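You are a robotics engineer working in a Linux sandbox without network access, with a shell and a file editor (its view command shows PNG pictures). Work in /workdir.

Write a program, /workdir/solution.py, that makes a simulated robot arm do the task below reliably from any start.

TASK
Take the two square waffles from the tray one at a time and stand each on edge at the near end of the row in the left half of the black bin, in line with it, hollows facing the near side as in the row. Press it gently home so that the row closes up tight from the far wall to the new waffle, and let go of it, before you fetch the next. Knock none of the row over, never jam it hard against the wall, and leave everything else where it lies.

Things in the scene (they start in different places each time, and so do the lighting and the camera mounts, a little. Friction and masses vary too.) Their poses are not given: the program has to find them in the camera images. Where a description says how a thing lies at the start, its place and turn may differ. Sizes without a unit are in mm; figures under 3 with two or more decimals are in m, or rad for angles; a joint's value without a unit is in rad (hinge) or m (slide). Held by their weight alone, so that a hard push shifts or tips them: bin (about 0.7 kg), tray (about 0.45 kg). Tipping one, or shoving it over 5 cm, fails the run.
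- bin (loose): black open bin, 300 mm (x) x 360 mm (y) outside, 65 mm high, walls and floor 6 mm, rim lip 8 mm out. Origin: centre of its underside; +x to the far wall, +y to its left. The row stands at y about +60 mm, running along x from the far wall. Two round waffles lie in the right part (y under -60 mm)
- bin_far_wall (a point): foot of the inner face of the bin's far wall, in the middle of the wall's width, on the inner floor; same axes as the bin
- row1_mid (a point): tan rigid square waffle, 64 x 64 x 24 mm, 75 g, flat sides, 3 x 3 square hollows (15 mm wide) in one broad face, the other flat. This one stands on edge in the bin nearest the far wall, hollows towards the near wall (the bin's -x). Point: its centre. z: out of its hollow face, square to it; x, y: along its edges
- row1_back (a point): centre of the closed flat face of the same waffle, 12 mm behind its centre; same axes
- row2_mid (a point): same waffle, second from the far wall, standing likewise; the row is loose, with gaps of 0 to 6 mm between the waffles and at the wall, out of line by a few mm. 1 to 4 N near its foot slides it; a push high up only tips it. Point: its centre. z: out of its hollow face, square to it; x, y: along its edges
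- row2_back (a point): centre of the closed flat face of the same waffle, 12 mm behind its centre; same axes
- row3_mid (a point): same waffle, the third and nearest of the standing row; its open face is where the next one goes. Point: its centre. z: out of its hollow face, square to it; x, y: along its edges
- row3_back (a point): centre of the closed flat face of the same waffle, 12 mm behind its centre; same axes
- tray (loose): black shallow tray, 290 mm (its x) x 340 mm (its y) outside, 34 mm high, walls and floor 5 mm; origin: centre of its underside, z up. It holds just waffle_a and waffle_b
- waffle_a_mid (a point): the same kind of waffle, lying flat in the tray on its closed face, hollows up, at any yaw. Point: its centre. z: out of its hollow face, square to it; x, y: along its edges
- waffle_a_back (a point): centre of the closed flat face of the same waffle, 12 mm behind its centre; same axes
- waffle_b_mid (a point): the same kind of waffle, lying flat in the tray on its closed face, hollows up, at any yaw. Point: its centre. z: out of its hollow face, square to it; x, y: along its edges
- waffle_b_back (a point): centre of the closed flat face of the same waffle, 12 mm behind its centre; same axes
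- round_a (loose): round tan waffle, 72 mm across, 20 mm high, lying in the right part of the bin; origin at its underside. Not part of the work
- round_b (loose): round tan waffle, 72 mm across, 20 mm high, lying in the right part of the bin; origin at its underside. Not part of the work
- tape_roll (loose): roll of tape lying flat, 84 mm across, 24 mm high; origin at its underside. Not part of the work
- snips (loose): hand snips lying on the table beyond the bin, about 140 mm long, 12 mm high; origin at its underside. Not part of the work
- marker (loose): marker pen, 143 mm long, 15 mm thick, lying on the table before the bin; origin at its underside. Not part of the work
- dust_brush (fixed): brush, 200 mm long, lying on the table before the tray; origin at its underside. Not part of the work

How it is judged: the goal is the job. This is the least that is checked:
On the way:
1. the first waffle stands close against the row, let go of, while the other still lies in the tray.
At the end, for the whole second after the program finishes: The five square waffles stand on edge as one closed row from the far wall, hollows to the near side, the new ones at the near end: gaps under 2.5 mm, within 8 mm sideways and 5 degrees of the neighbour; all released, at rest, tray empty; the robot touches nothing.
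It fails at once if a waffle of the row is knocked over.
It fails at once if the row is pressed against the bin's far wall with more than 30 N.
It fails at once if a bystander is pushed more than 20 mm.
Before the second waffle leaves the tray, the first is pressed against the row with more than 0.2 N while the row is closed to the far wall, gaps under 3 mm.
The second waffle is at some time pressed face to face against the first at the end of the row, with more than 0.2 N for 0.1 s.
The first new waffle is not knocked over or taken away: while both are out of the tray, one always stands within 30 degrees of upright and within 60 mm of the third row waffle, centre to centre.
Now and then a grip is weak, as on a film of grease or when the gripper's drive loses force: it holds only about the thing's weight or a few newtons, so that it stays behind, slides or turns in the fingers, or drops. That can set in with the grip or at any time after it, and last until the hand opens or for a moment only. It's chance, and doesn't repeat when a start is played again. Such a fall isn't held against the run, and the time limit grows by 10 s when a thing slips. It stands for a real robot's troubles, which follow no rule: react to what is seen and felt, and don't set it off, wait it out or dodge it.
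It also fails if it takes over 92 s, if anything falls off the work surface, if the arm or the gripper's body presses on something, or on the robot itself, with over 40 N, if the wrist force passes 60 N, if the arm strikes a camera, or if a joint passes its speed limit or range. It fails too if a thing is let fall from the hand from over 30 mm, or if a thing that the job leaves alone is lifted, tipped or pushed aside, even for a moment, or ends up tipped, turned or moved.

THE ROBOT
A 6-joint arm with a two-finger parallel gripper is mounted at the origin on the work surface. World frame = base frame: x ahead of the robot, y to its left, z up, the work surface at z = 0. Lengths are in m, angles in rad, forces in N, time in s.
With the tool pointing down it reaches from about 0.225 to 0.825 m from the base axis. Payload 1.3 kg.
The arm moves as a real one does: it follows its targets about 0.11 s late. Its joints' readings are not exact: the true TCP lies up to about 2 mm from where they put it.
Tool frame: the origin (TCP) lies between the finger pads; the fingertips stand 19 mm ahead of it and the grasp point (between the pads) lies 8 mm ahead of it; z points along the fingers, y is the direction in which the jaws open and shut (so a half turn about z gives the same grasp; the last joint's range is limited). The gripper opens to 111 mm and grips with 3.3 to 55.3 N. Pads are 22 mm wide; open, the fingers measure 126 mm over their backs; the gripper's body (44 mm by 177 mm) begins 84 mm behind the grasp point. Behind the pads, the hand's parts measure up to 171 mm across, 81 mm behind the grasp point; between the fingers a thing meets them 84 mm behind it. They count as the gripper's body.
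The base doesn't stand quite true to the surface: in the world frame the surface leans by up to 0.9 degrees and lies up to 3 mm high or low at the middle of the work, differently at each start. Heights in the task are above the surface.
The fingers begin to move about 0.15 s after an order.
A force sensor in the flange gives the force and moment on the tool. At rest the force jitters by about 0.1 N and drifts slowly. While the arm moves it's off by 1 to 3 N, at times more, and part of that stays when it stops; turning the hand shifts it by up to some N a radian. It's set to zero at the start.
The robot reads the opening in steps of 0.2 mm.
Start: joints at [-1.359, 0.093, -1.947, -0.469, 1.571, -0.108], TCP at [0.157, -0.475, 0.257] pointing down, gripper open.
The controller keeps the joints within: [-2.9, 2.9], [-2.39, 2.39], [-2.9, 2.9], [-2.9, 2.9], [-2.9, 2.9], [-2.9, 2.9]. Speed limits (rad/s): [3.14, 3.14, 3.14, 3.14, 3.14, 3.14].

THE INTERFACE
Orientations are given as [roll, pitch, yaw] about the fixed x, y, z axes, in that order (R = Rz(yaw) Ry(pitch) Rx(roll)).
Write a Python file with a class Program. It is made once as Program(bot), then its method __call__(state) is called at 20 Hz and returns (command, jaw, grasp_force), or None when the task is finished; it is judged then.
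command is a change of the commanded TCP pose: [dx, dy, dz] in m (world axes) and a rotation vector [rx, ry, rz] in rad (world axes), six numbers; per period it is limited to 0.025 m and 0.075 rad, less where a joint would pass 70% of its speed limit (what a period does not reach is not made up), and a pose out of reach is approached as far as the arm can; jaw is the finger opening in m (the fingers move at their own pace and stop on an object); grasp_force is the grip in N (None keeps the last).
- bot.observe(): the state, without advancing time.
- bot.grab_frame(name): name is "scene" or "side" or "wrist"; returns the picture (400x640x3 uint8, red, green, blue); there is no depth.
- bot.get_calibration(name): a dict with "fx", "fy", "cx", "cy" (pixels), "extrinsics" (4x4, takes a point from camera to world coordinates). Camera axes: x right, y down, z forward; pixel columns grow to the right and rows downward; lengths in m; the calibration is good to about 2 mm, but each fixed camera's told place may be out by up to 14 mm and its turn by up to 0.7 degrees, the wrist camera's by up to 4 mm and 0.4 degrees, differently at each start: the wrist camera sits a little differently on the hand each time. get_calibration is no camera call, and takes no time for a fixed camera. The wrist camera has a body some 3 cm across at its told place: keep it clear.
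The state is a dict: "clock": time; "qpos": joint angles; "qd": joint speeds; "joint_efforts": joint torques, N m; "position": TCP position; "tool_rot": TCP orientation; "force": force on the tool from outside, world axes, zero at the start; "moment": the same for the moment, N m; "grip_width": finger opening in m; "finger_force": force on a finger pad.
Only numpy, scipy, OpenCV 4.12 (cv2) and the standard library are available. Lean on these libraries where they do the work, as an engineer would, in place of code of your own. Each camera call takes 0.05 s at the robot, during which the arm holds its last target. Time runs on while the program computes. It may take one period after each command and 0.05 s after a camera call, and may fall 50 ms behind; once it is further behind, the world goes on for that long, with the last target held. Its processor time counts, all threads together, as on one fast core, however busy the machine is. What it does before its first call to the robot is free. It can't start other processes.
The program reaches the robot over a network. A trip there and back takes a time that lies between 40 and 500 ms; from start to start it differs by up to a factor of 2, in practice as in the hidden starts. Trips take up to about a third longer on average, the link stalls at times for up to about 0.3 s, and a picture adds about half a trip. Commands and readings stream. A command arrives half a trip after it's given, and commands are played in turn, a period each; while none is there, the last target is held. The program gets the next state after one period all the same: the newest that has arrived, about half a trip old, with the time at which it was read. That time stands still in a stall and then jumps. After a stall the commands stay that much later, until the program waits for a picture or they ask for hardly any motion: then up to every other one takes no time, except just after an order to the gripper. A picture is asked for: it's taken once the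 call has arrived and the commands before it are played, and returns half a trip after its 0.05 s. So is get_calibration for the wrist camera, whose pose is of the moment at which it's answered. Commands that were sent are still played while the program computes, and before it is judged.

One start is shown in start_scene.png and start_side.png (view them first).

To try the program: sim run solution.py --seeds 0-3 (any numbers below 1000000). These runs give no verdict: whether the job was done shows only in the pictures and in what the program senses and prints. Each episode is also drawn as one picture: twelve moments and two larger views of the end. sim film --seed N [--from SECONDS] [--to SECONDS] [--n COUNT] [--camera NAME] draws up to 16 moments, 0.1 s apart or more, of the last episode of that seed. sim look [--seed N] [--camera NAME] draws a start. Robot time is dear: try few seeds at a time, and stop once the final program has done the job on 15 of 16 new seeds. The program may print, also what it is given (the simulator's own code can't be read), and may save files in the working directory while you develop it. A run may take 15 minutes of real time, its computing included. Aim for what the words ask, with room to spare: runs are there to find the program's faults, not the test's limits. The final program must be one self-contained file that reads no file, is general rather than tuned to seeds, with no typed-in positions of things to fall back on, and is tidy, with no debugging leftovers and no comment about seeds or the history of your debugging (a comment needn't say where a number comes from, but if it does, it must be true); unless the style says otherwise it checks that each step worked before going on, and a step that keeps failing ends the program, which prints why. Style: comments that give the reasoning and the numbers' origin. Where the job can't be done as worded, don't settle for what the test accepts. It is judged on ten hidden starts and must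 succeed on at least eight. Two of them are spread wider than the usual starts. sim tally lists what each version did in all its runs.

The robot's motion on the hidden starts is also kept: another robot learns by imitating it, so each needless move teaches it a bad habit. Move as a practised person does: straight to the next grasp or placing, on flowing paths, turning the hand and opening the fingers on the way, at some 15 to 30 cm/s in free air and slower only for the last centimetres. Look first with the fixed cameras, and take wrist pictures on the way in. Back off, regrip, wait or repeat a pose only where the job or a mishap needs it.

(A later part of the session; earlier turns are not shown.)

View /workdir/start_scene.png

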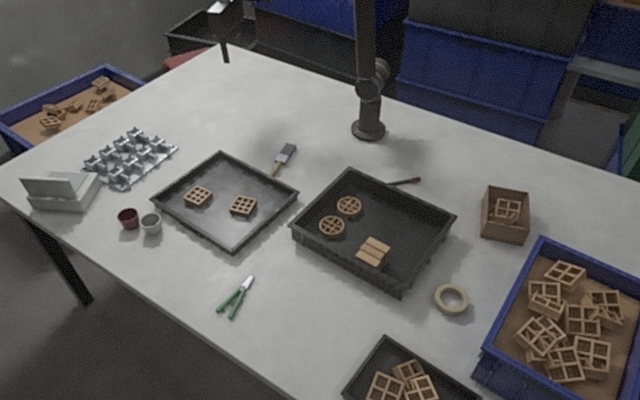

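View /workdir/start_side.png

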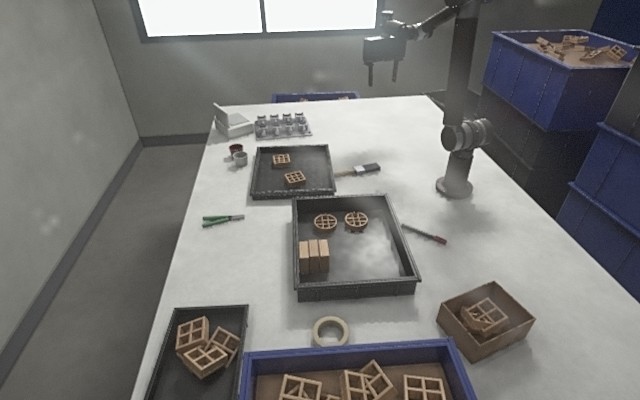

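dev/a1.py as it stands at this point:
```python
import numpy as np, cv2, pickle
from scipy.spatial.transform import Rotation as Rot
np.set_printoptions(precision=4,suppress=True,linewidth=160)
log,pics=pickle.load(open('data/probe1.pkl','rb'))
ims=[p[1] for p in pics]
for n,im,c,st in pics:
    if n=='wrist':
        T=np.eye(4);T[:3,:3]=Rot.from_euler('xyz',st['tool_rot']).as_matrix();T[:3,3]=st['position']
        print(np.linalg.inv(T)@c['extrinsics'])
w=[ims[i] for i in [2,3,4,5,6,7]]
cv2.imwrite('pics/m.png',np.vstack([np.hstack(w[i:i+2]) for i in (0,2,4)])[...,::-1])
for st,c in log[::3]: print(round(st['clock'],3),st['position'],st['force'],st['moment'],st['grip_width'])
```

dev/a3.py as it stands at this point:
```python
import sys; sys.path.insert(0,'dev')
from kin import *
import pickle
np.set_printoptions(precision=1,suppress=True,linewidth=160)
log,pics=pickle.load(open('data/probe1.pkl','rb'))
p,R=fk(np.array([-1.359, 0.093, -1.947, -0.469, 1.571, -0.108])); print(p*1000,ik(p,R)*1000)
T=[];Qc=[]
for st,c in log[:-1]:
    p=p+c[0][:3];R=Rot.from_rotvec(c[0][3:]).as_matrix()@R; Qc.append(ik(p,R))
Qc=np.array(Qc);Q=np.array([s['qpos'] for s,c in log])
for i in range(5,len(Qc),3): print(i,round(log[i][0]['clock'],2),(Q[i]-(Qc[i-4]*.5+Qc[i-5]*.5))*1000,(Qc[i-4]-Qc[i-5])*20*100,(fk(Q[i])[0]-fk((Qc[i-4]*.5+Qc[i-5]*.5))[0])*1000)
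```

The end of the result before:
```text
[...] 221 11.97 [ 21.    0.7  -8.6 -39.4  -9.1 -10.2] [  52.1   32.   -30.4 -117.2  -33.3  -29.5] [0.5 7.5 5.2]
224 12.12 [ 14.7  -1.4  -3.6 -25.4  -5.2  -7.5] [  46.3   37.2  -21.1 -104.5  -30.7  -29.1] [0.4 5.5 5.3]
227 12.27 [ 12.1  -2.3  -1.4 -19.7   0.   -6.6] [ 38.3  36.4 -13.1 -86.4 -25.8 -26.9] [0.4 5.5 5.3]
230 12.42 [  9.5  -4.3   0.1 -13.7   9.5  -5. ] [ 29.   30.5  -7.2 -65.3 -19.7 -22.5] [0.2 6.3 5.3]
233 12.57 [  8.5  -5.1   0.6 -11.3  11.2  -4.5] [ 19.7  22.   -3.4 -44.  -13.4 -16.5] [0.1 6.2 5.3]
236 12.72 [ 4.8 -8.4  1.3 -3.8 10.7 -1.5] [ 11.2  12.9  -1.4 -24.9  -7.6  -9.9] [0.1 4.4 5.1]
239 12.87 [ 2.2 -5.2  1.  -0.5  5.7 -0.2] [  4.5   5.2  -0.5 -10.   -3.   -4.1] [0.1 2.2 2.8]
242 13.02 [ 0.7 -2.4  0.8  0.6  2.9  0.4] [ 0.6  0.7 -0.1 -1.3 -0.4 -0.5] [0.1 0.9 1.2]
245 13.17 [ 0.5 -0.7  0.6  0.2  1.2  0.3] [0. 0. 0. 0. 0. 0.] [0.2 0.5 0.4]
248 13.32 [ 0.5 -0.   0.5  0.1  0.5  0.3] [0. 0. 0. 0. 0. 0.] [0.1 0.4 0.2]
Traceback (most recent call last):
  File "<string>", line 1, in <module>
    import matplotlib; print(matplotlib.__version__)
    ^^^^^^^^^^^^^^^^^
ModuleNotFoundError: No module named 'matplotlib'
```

```bash
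cd /workdir; cat > dev/p_geom.py <<'E'
import itertools

import cv2
import numpy as np
from scipy.interpolate import BSpline
from scipy.optimize import least_squares
from scipy.spatial.transform import Rotation

cv2.setNumThreads(1)  # processor time of all threads counts, so extra threads only add overhead

MM = 0.001
DEG = np.pi / 180
PERIOD = 0.05
UP = np.array([0.0, 0.0, 1.0])

# ---- Sizes from the task description (half extents where named so) ----
HALF = np.array([32, 32, 12]) * MM          # waffle; its z points out of the hollows
THICK = 2 * HALF[2]
BIN_HALF, BIN_HIGH, BIN_WALL, BIN_LIP = np.array([150, 180]) * MM, 65 * MM, 6 * MM, 8 * MM
TRAY_HALF, TRAY_HIGH, TRAY_WALL = np.array([145, 170]) * MM, 34 * MM, 5 * MM
TRAY_LIP = 6 * MM                           # not in the description; measured in pictures
FAR_WALL = BIN_HALF[0] - BIN_WALL           # inner face of the far wall, in the bin's frame
ROW_Y, ROW_GAP = 60 * MM, 3 * MM            # where in the bin to look for the row; mean gap
ROUND_RADIUS, ROUND_HIGH = 36 * MM, 20 * MM
TIP, PAD_HALF, FINGER = 19 * MM, 11 * MM, 7.5 * MM   # fingertip reach, half pad width, thickness
BODY_Z, BODY_HALF = -73 * MM, np.array([22, 88.5]) * MM
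Q_START = np.array([-1.359, 0.093, -1.947, -0.469, 1.571, -0.108])
Q_LIMIT = np.array([2.9, 2.39, 2.9, 2.9, 2.9, 2.9])

# A waffle standing in the row, in the bin's frame: x up, y to the left, hollows to the near side.
STANDING = np.array([[0.0, 0, -1], [0, 1, 0], [1, 0, 0]])

# ---- Arm geometry, fitted to logged joint angles and TCP poses ----
SHOULDER_Z, SIDE_OFFSET, FLANGE = 0.20605, 0.0537, 0.20485
LINKS = np.array([0.41059, 0.33732, 0.15819])
TOOL_AXES = np.array([[0.0, -1, 0], [0, 0, -1], [1, 0, 0]])


# ======================================================================================
# Geometry and kinematics. Poses are 4x4 matrices; most functions take stacks of them.
# ======================================================================================

def turn(axis, angle):
    """Rotation matrices about x (0), y (1) or z (2)."""
    angle = np.asarray(angle, float)
    i, j = (axis + 1) % 3, (axis + 2) % 3
    R = np.zeros(angle.shape + (3, 3))
    R[..., axis, axis] = 1
    R[..., i, i] = R[..., j, j] = np.cos(angle)
    R[..., j, i] = np.sin(angle)
    R[..., i, j] = -R[..., j, i]
    return R


def pose(p=(0, 0, 0), R=np.eye(3)):
    p = np.asarray(p, float)
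    T = np.zeros(np.broadcast_shapes(p.shape[:-1], R.shape[:-2]) + (4, 4))
    T[..., :3, :3], T[..., :3, 3], T[..., 3, 3] = R, p, 1
    return T


def inv(T):
    return np.linalg.inv(T)


def apply(T, points):
    return points @ np.swapaxes(T[..., :3, :3], -1, -2) + T[..., None, :3, 3]


def shifted(T, offset):
    T = T.copy()
    T[..., :3, 3] += offset
    return T


def nudged(T, x):
    """T moved by x[:3] and turned about its own origin by the rotation vector x[3:]."""
    return pose(T[:3, 3] + x[:3], cv2.Rodrigues(np.array(x[3:6], float))[0] @ T[:3, :3])


def corners(half):
    return np.array(list(itertools.product((-1, 1), repeat=3))) * half


def tool_pose(state):
    return pose(state["position"], Rotation.from_euler("xyz", state["tool_rot"]).as_matrix())


def link_ends(q):
    """Elbow, first and second wrist joint (joints 2 to 4 are parallel), shape (..., 3, 3)."""
    pitch = np.cumsum(q[..., 1:4] * [1, -1, 1], axis=-1)
    flat = np.stack([np.cumsum(LINKS * np.sin(pitch), -1), np.full_like(pitch, SIDE_OFFSET),
                     SHOULDER_Z + np.cumsum(LINKS * np.cos(pitch), -1)], -1)
    return flat @ np.swapaxes(turn(2, q[..., 0]), -1, -2)


def forward(q):
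    R = (turn(2, q[..., 0]) @ turn(1, q[..., 1] - q[..., 2] + q[..., 3]) @ turn(2, q[..., 4])
         @ turn(1, -q[..., 5]) @ TOOL_AXES)
    return pose(link_ends(q)[..., 2, :] + FLANGE * R[..., 2], R)


def inverse(T):
    """Joint angles on the branch the arm starts in (elbow up); NaN where out of reach."""
    w = T[..., :3, 3] - FLANGE * T[..., :3, 2]
    with np.errstate(invalid="ignore"):
        r = np.sqrt(w[..., 0] ** 2 + w[..., 1] ** 2 - SIDE_OFFSET ** 2)
        q1 = np.arctan2(w[..., 1], w[..., 0]) - np.arctan2(SIDE_OFFSET, r)
        M = turn(2, -q1) @ T[..., :3, :3] @ TOOL_AXES.T
        pitch = np.arctan2(-M[..., 0, 1], -M[..., 2, 1]) + np.pi / 2
        pitch = np.pi - pitch
        pitch = np.pi / 2 + np.arctan2(M[..., 0, 1], -M[..., 2, 1])
        x = r - LINKS[2] * np.sin(pitch)
        z = w[..., 2] - SHOULDER_Z - LINKS[2] * np.cos(pitch)
        a, b = LINKS[:2]
        bend = np.arccos((x * x + z * z - a * a - b * b) / (2 * a * b))
        q2 = np.arctan2(x, z) - np.arctan2(b * np.sin(bend), a + b * np.cos(bend))
        return np.stack([q1, q2, -bend, pitch - q2 - bend, np.arccos(M[..., 1, 1]),
                         np.arctan2(-M[..., 1, 2], M[..., 1, 0])], -1)
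E
python3 - <<'E'
import re
s=open('dev/p_geom.py').read()
s=s.replace("""        pitch = np.arctan2(-M[..., 0, 1], -M[..., 2, 1]) + np.pi / 2
        pitch = np.pi - pitch
        pitch = np.pi / 2 + np.arctan2(M[..., 0, 1], -M[..., 2, 1])
""","""        pitch = np.pi / 2 + np.arctan2(M[..., 0, 1], M[..., 2, 1])
""")
open('dev/p_geom.py','w').write(s)
exec(s)
q=Q_START+np.random.uniform(-1,1,(1000,6))*[1,.5,.5,.8,1.2,2.5]
print(np.nanmedian(np.abs(inverse(forward(q))-q).max(1)), (np.abs(inverse(forward(q))-q).max(1)<1e-6).mean())
E
cat > dev/p_view.py <<'E'


# ======================================================================================
# Pictures, and fitting 3D edges to them
# ======================================================================================

class View:
    """A picture with its camera. Waffles show in red minus blue, which is nearly blind to the
    glare and shadows on the black bin and tray; those two show in brightness."""

    def __init__(self, image, calibration, camera):
        self.f = np.array([calibration["fx"], calibration["fy"]])
        self.c = np.array([calibration["cx"], calibration["cy"]])
        self.place(camera)
        rgb = cv2.GaussianBlur(image.astype(np.float32), (0, 0), 0.7)
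        red, green, blue = cv2.split(rgb)
        self.grey = cv2.cvtColor(rgb, cv2.COLOR_RGB2GRAY)
        self.chroma = red - blue
        # Tan has its green about midway between red and blue, unlike the red finger pads.
        self.tan = (self.chroma > 10 + 0.14 * red) & (green - blue > 0.25 * self.chroma)
        self.hidden = np.zeros(self.grey.shape, np.uint8)   # pixels the hand covers

    def place(self, camera):
        self.camera, self.to_camera, self.eye = camera, inv(camera), camera[:3, 3]

    def project(self, points):
        p = points @ self.to_camera[:3, :3].T + self.to_camera[:3, 3]
        return p[..., :2] / np.maximum(p[..., 2:], 0.01) * self.f + self.c

    def at_height(self, pixel, z):
        ray = self.camera[:3, :3] @ np.append((pixel - self.c) / self.f, 1)
        return self.eye + ray * (z - self.eye[2]) / ray[2]

    def outline(self, points):
        return cv2.convexHull(self.project(points).astype(np.float32))[:, 0]

    def paint(self, mask, points, value=1):
        hull = np.clip(self.outline(points), -5000, 5000)
        cv2.fillConvexPoly(mask, np.round(hull * 8).astype(np.int32), value, shift=3)
        return mask

    def sees(self, pixels):
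        return sample(1 - self.hidden, pixels, cv2.INTER_NEAREST) > 0


def sample(image, pixels, method=cv2.INTER_LINEAR):
    """Image values at an array of (column, row) positions; 0 outside the picture."""
    flat = pixels.reshape(len(pixels), -1, 2).astype(np.float32)
    return cv2.remap(image, flat, None, method).reshape(pixels.shape[:-1])


def blocked(eye, points, T, half):
    """Whether the box (T, half) lies on the line of sight to each point (slab test)."""
    local = apply(inv(T), np.vstack([eye, points]))
    step = local[1:] - local[0] + 1e-12
    a, b = (-half - local[0]) / step, (half - local[0]) / step
    enter, leave = np.minimum(a, b).max(1), np.maximum(a, b).min(1)
    return (enter < leave) & (enter < 1) & (leave > 0)


def along(a, b, count, margin=0.08):
    """Points spread over the line a-b, short of its ends (corners blur), and its direction."""
    a, b = np.array(a, float), np.array(b, float)
    t = np.linspace(margin, 1 - margin, count)[:, None]
    return a + t * (b - a), np.tile((b - a) / np.linalg.norm(b - a), (count, 1))


def edge_normals(view, points, tangents, inside):
    """Pixels of edge points, and unit normals there that point away from the 3D point inside."""
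    uv = view.project(points)
    n = (view.project(points + MM * tangents) - uv)[:, ::-1] * [1, -1]
    n /= np.linalg.norm(n, axis=1, keepdims=True) + 1e-9
    return uv, n * np.where(np.sum(n * (uv - view.project(inside)), 1) < 0, -1, 1)[:, None]


def find_steps(view, image, uv, n, reach, sign, least):
    """Searches along each normal for the steepest rise (sign +1), fall (-1) or either (0) of the
    image. Returns the pixels found and which of them are steeper than `least` per pixel."""
    s = np.arange(-reach - 1, reach + 1.1, 0.5)
    line = uv[:, None] + s[:, None] * n[:, None]
    side = 1.2 * n[:, None, ::-1] * [1, -1]   # three parallel lines average the noise down
    profile = sum(sample(image, line + k * side) for k in (-1, 0, 1)) / 3
    slope = profile[:, 2:] - profile[:, :-2]
    slope = np.abs(slope) if sign == 0 else sign * slope
    slope = slope * sample(1 - view.hidden, line[:, 1:-1], cv2.INTER_NEAREST)
    k = 1 + np.argmax(slope[:, 1:-1] * (1 - 0.3 * np.abs(s[2:-2]) / reach), 1)
    before, peak, after = (slope[np.arange(len(k)), k + d] for d in (-1, 0, 1))
    offset = s[k + 1] + 0.25 * np.clip((after - before) / (2 * peak - before - after + 1e-6), -2, 2)
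    found = uv + offset[:, None] * n
    good = (peak > least) & (np.abs(offset) < reach) & view.sees(found + 2 * n) & view.sees(found - 2 * n)
    return found, good


def fit_edges(poses_of, sigma, match, reaches):
    """Adjusts the parameters x (prior 0 +- sigma) of poses_of(x) until the model's edges lie on
    the pictures' edges, with ever shorter search lines. match(poses, reach) yields batches
    (view, body, local points, normals, found pixels, good). Returns the poses and, for each body,
    the share of its sought edge points that ended within a pixel of a real edge."""
    sigma = np.asarray(sigma, float)
    x = np.zeros(len(sigma))
    for reach in reaches:
        batches = list(match(poses_of(x * sigma), reach))
        used = [(v, b, p[g], n[g], uv[g]) for v, b, p, n, uv, g in batches if g.any()]

        def misses(x):
            T = poses_of(x * sigma)
            return [np.sum((v.project(apply(T[b], p)) - uv) * n, 1) for v, b, p, n, uv in used]

        def residuals(x):
            r = np.concatenate(misses(x) + [[]])
            scale = max(0.5, reach / 4)
            # Cauchy loss on the edges only: wrong edges lose their pull, the prior keeps its own.
            return np.append(np.sign(r) * np.sqrt(np.log1p((r / scale) ** 2)), x)

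        x = least_squares(residuals, x, method="lm", max_nfev=4 * (len(x) + 1), x_scale=1.0).x
    T = poses_of(x * sigma)
    hits, sought = np.zeros(len(T)), np.zeros(len(T))
    for batch in batches:
        sought[batch[1]] += len(batch[2])
    for batch, miss in zip(used, misses(x)):
        hits[batch[1]] += np.sum(np.abs(miss) < 1)
    return T, hits / np.maximum(sought, 8)
E
cat > dev/a4.py <<'E'
exec(open('dev/p_geom.py').read()); exec(open('dev/p_view.py').read())
import pickle
W=[]
for s in [0,1,3,4,5,9]:
    d=pickle.load(open(f'data/start{s}.pkl','rb')); im,c,st=d['wrist']
    v=View(im,c,inv(tool_pose(st))@c['extrinsics'])
    big=cv2.resize(np.clip(im*1.6,0,255).astype(np.uint8),None,fx=4,fy=4,interpolation=cv2.INTER_CUBIC)
    for sg in (-1,1):
        P=corners(np.array([11,3.75,20]))*MM+np.array([0,sg*59.3,-1])*MM
        for u in v.project(P): cv2.circle(big,tuple(((u+.5)*4).astype(int)),3,(0,255,0),-1)
    for y in (-60,0,60):
        for z in (-73,-76):
            cv2.circle(big,tuple(((v.project(np.array([22,y,z])*MM)+.5)*4).astype(int)),3,(255,255,0),-1)
    W.append(big[900:1600,200:2400])
cv2.imwrite('pics/m.png',np.vstack(W[:3])[...,::-1])
E
python3 dev/a4.py
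```

View /workdir/pics/m.png

```text
2.498001805406602e-16 1.0
```

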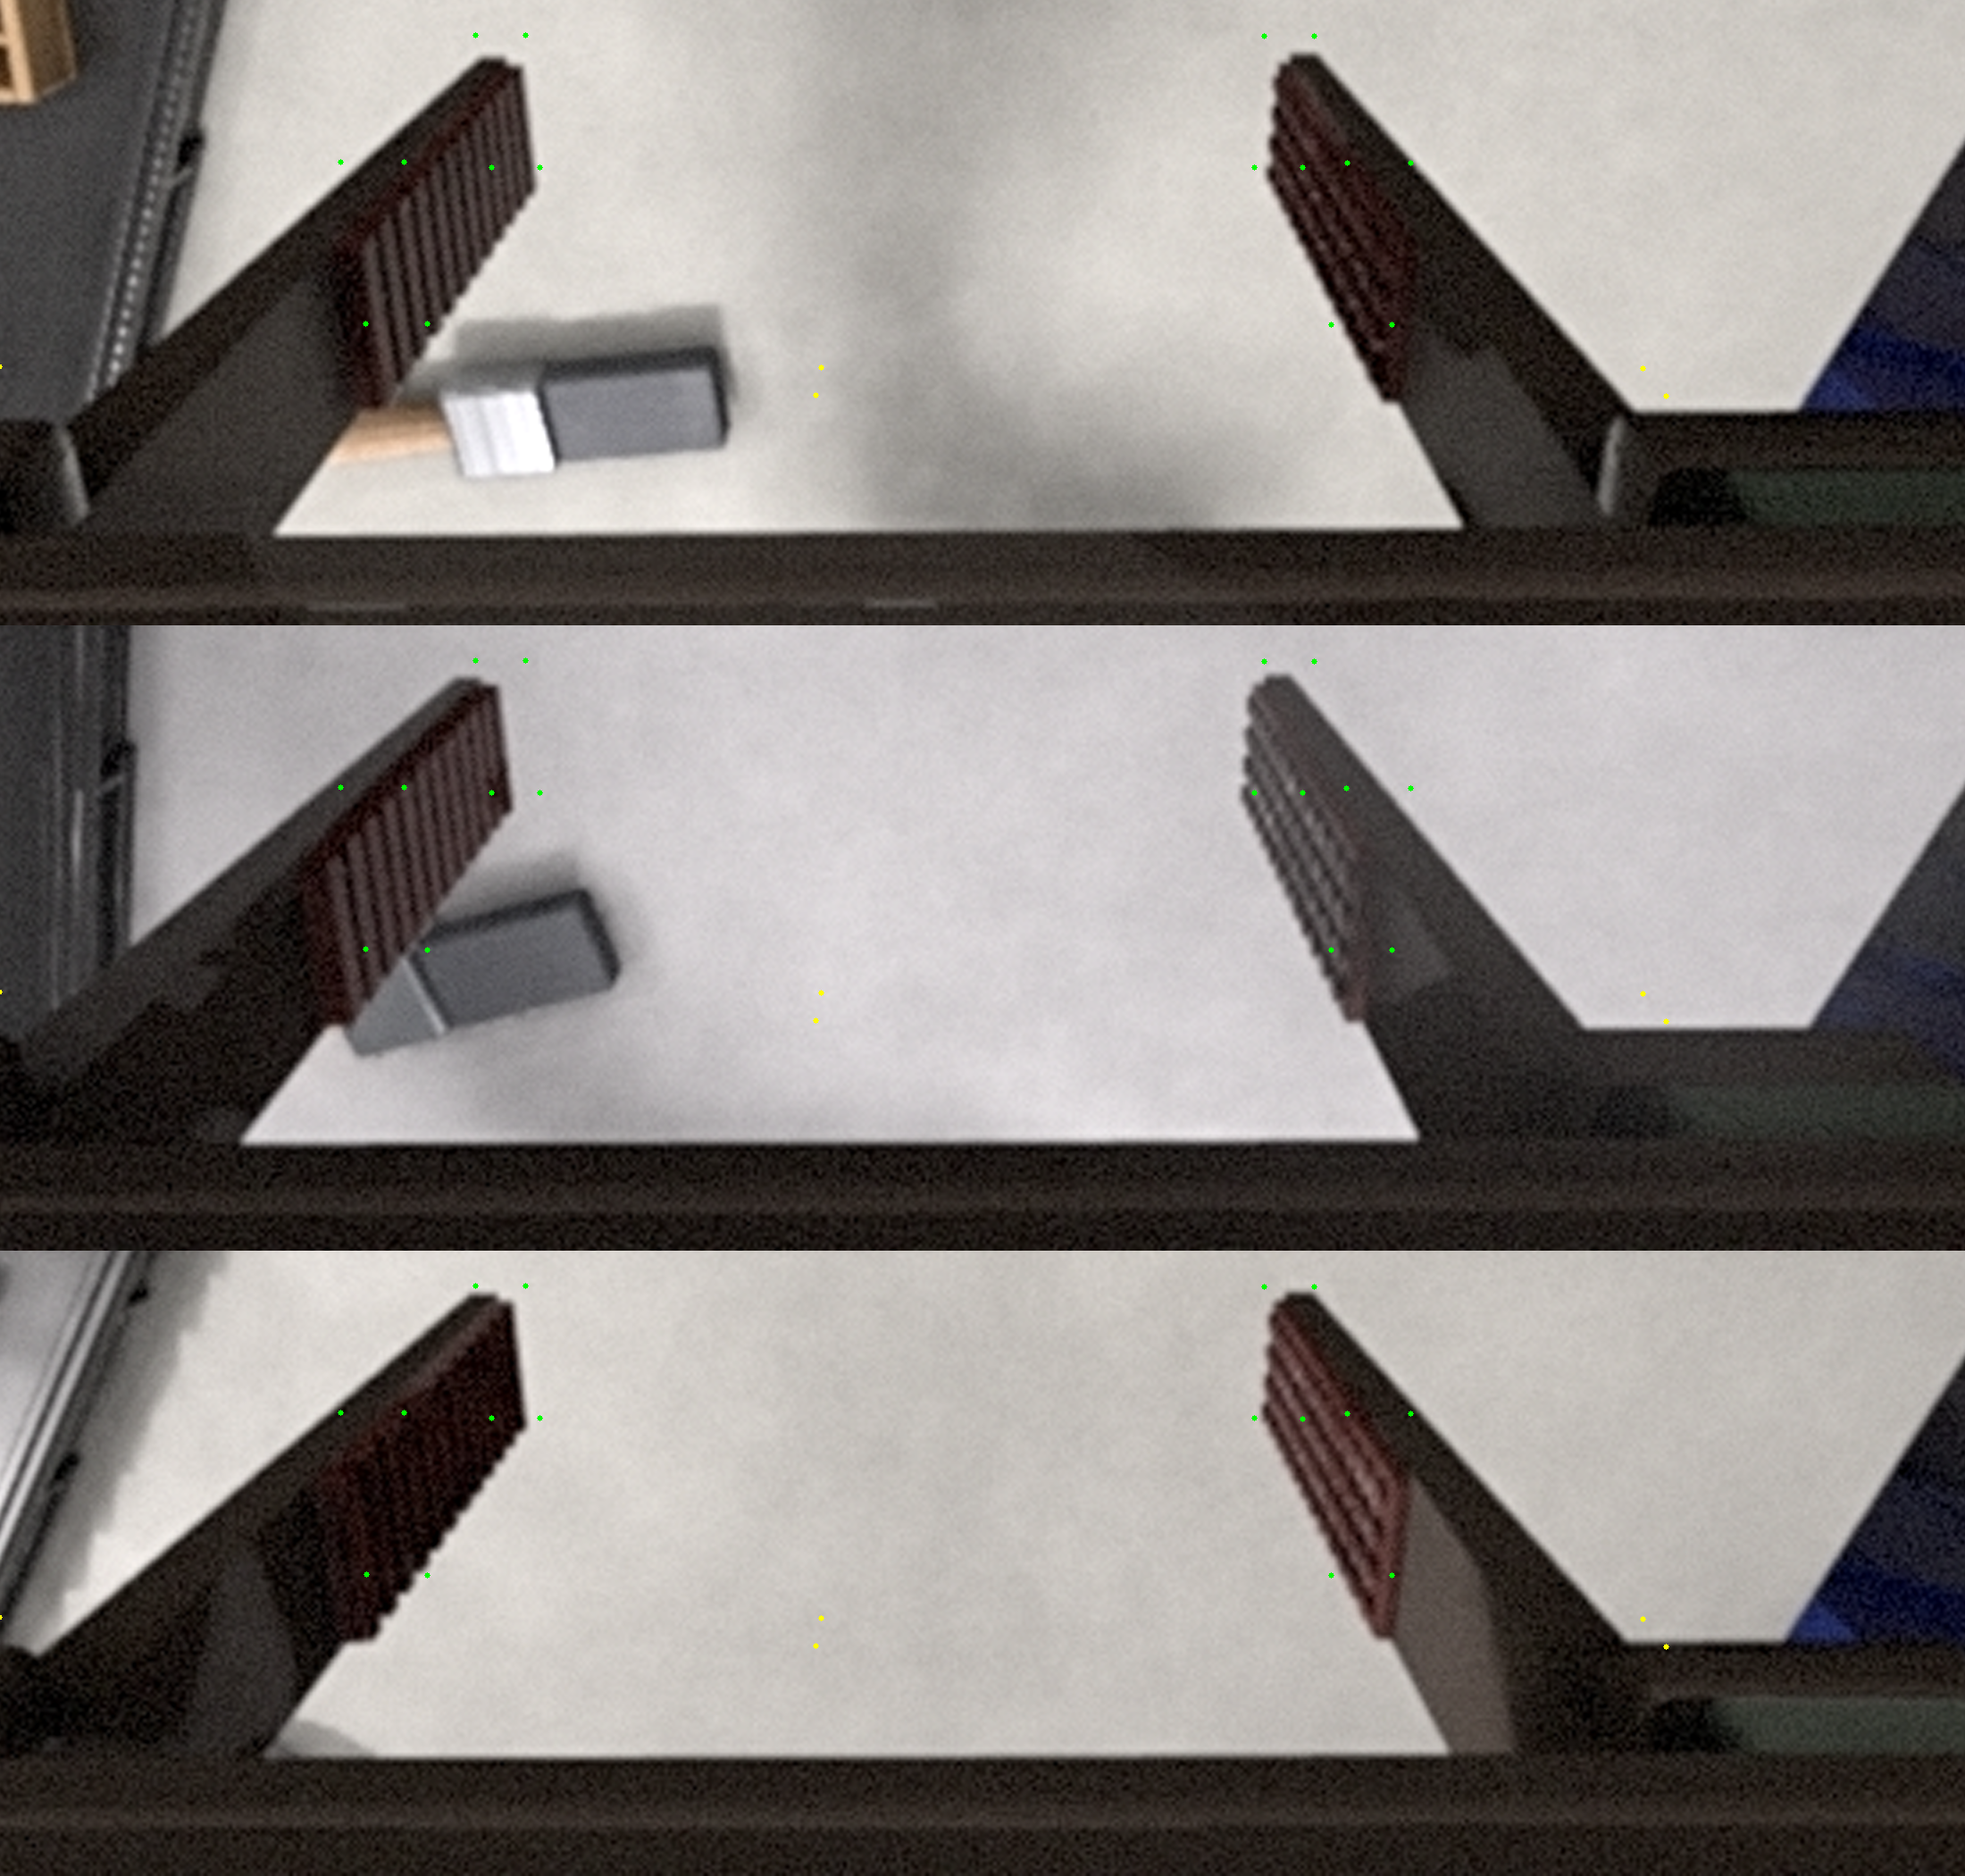

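```bash
cd /workdir; cat > dev/p_models.py <<'E'


# ======================================================================================
# Finding the things
# ======================================================================================

BEVEL = 0.8 * MM   # the waffles' edges are slightly rounded


def waffle_edges(view, T, body, reach, others=(), solids=()):
    """Edge batches of one waffle. others: poses of other waffles; solids: (pose, half) boxes."""
    eye = apply(inv(T), view.eye[None])[0]
    count = int(np.clip(view.f[0] * HALF[0] / np.linalg.norm(eye) / 3, 4, 12))
    points, tangents, is_outline = [], [], []
    for k, (i, j) in enumerate(((1, 2), (2, 0), (0, 1))):
        for si, sj in itertools.product((-1, 1), repeat=2):
            faces = int(si * eye[i] > HALF[i]) + int(sj * eye[j] > HALF[j])
            if faces == 0 or (faces == 2 and reach > 3):   # inner edges only once the fit is close
                continue
            out, axis = np.zeros(3), np.eye(3)[k]
            out[[i, j]] = si, sj
            middle = out * (HALF - BEVEL)
            normal = np.cross(axis, eye - middle) if faces == 1 else out
            middle = middle + BEVEL * np.sign(normal @ out) * normal / np.linalg.norm(normal)
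            p, t = along(middle - axis * HALF, middle + axis * HALF,
                         count if k < 2 else max(2, count // 3), 0.08 if k < 2 else 0.2)
            points.append(p), tangents.append(t), is_outline.append([faces == 1] * len(p))
    points, is_outline = np.concatenate(points), np.concatenate(is_outline)
    world = apply(T, points)
    uv, n = edge_normals(view, world, np.concatenate(tangents) @ T[:3, :3].T, T[:3, 3])
    seen = view.sees(uv + 2 * n) & view.sees(uv - 2 * n)
    for box in [(other, HALF - BEVEL) for other in others] + list(solids):
        seen &= ~blocked(view.eye, world, *box)
    # Where another waffle lies behind the outline there is no colour edge, at most a shadow line.
    beyond = np.column_stack([(uv + 3 * n - view.c) / view.f, np.ones(len(uv))])
    for other in others:
        is_outline = is_outline & ~blocked(view.eye, apply(view.camera, beyond), other, HALF)
    for pick, image, sign, least in ((seen & is_outline, view.chroma, -1, 2.5),
                                     (seen & ~is_outline & (reach <= 3), view.grey, 0, 5)):
        if pick.any():
            yield (view, body, points[pick], n[pick],
                   *find_steps(view, image, uv[pick], n[pick], reach, sign, least))
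E
cat > dev/lib.py <<'E'
import pickle
for f in ['p_geom','p_view','p_models']: exec(open(f'/workdir/dev/{f}.py').read())
np.set_printoptions(precision=2,suppress=True,linewidth=170)
def draw(im,v,boxes,k=3,col=(0,255,0)):
    for T,h in boxes:
        C=apply(T,corners(h)); u=(v.project(C)+.5)*k-.5
        for a in range(8):
            for b in (1,2,4):
                if not a&b: cv2.line(im,tuple((u[a]*4).astype(int)),tuple((u[a|b]*4).astype(int)),col,1,cv2.LINE_AA,2)
    return im
def up(im,k=3): return cv2.resize(im,None,fx=k,fy=k,interpolation=cv2.INTER_CUBIC)
E
cat > dev/a5.py <<'E'
exec(open('dev/lib.py').read())
import time
log,pics=pickle.load(open('data/probe1.pkl','rb'))
out=[]
for i,px in [(2,(30,227)),(3,(120,147)),(3,(313,138)),(4,(357,117)),(5,(220,126)),(6,(498,243))]:
    n,im,c,st=pics[i]; v=View(im,c,c['extrinsics']); v.hidden[350:]=1
    p=v.at_height(np.array(px,float),.017); best=None
    for yaw in np.arange(0,90,10)*DEG:
        T0=pose(p,turn(2,yaw)); t=time.time()
        T,q=fit_edges(lambda x:nudged(T0,x)[None],[.02,.02,.02,.01,.01,.2],lambda T,r:waffle_edges(v,T[0],0,r),(10,5,2,2)); t=time.time()-t
        if best is None or q[0]>best[1]: best=(T[0],q[0])
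    T,q=best; print(i,T[:3,3]*1000,Rotation.from_matrix(T[:3,:3]).as_euler('xyz',degrees=True),q,t)
    o=draw(up(im,4),v,[(T,HALF)],4); x,y=max(0,px[0]*4-250),px[1]*4-250; out.append(o[y:y+500,x:x+500])
cv2.imwrite('pics/m.png',np.vstack([np.hstack(out[:3]),np.hstack(out[3:])])[...,::-1])
E
python3 dev/a5.py
```

View /workdir/pics/m.png

```text
2 [ 459.01 -298.88   19.86] [ 0.72 -0.8  15.68] 0.9722222222222222 0.12344193458557129
3 [ 551.08 -129.43   25.37] [  0.77   0.18 -21.9 ] 1.0 0.08333683013916016
3 [ 455.63 -301.85   22.96] [ 0.08 -0.03 15.  ] 1.0 0.056195735931396484
4 [ 455.69 -303.64   19.39] [ 0.56  0.88 14.98] 1.0 0.13187575340270996
5 [ 552.43 -129.73   23.78] [  1.02   0.27 -22.11] 1.0 0.06261253356933594
6 [ 550.68 -129.22   17.82] [ -0.19  -0.38 -21.33] 1.0 0.05116415023803711
```

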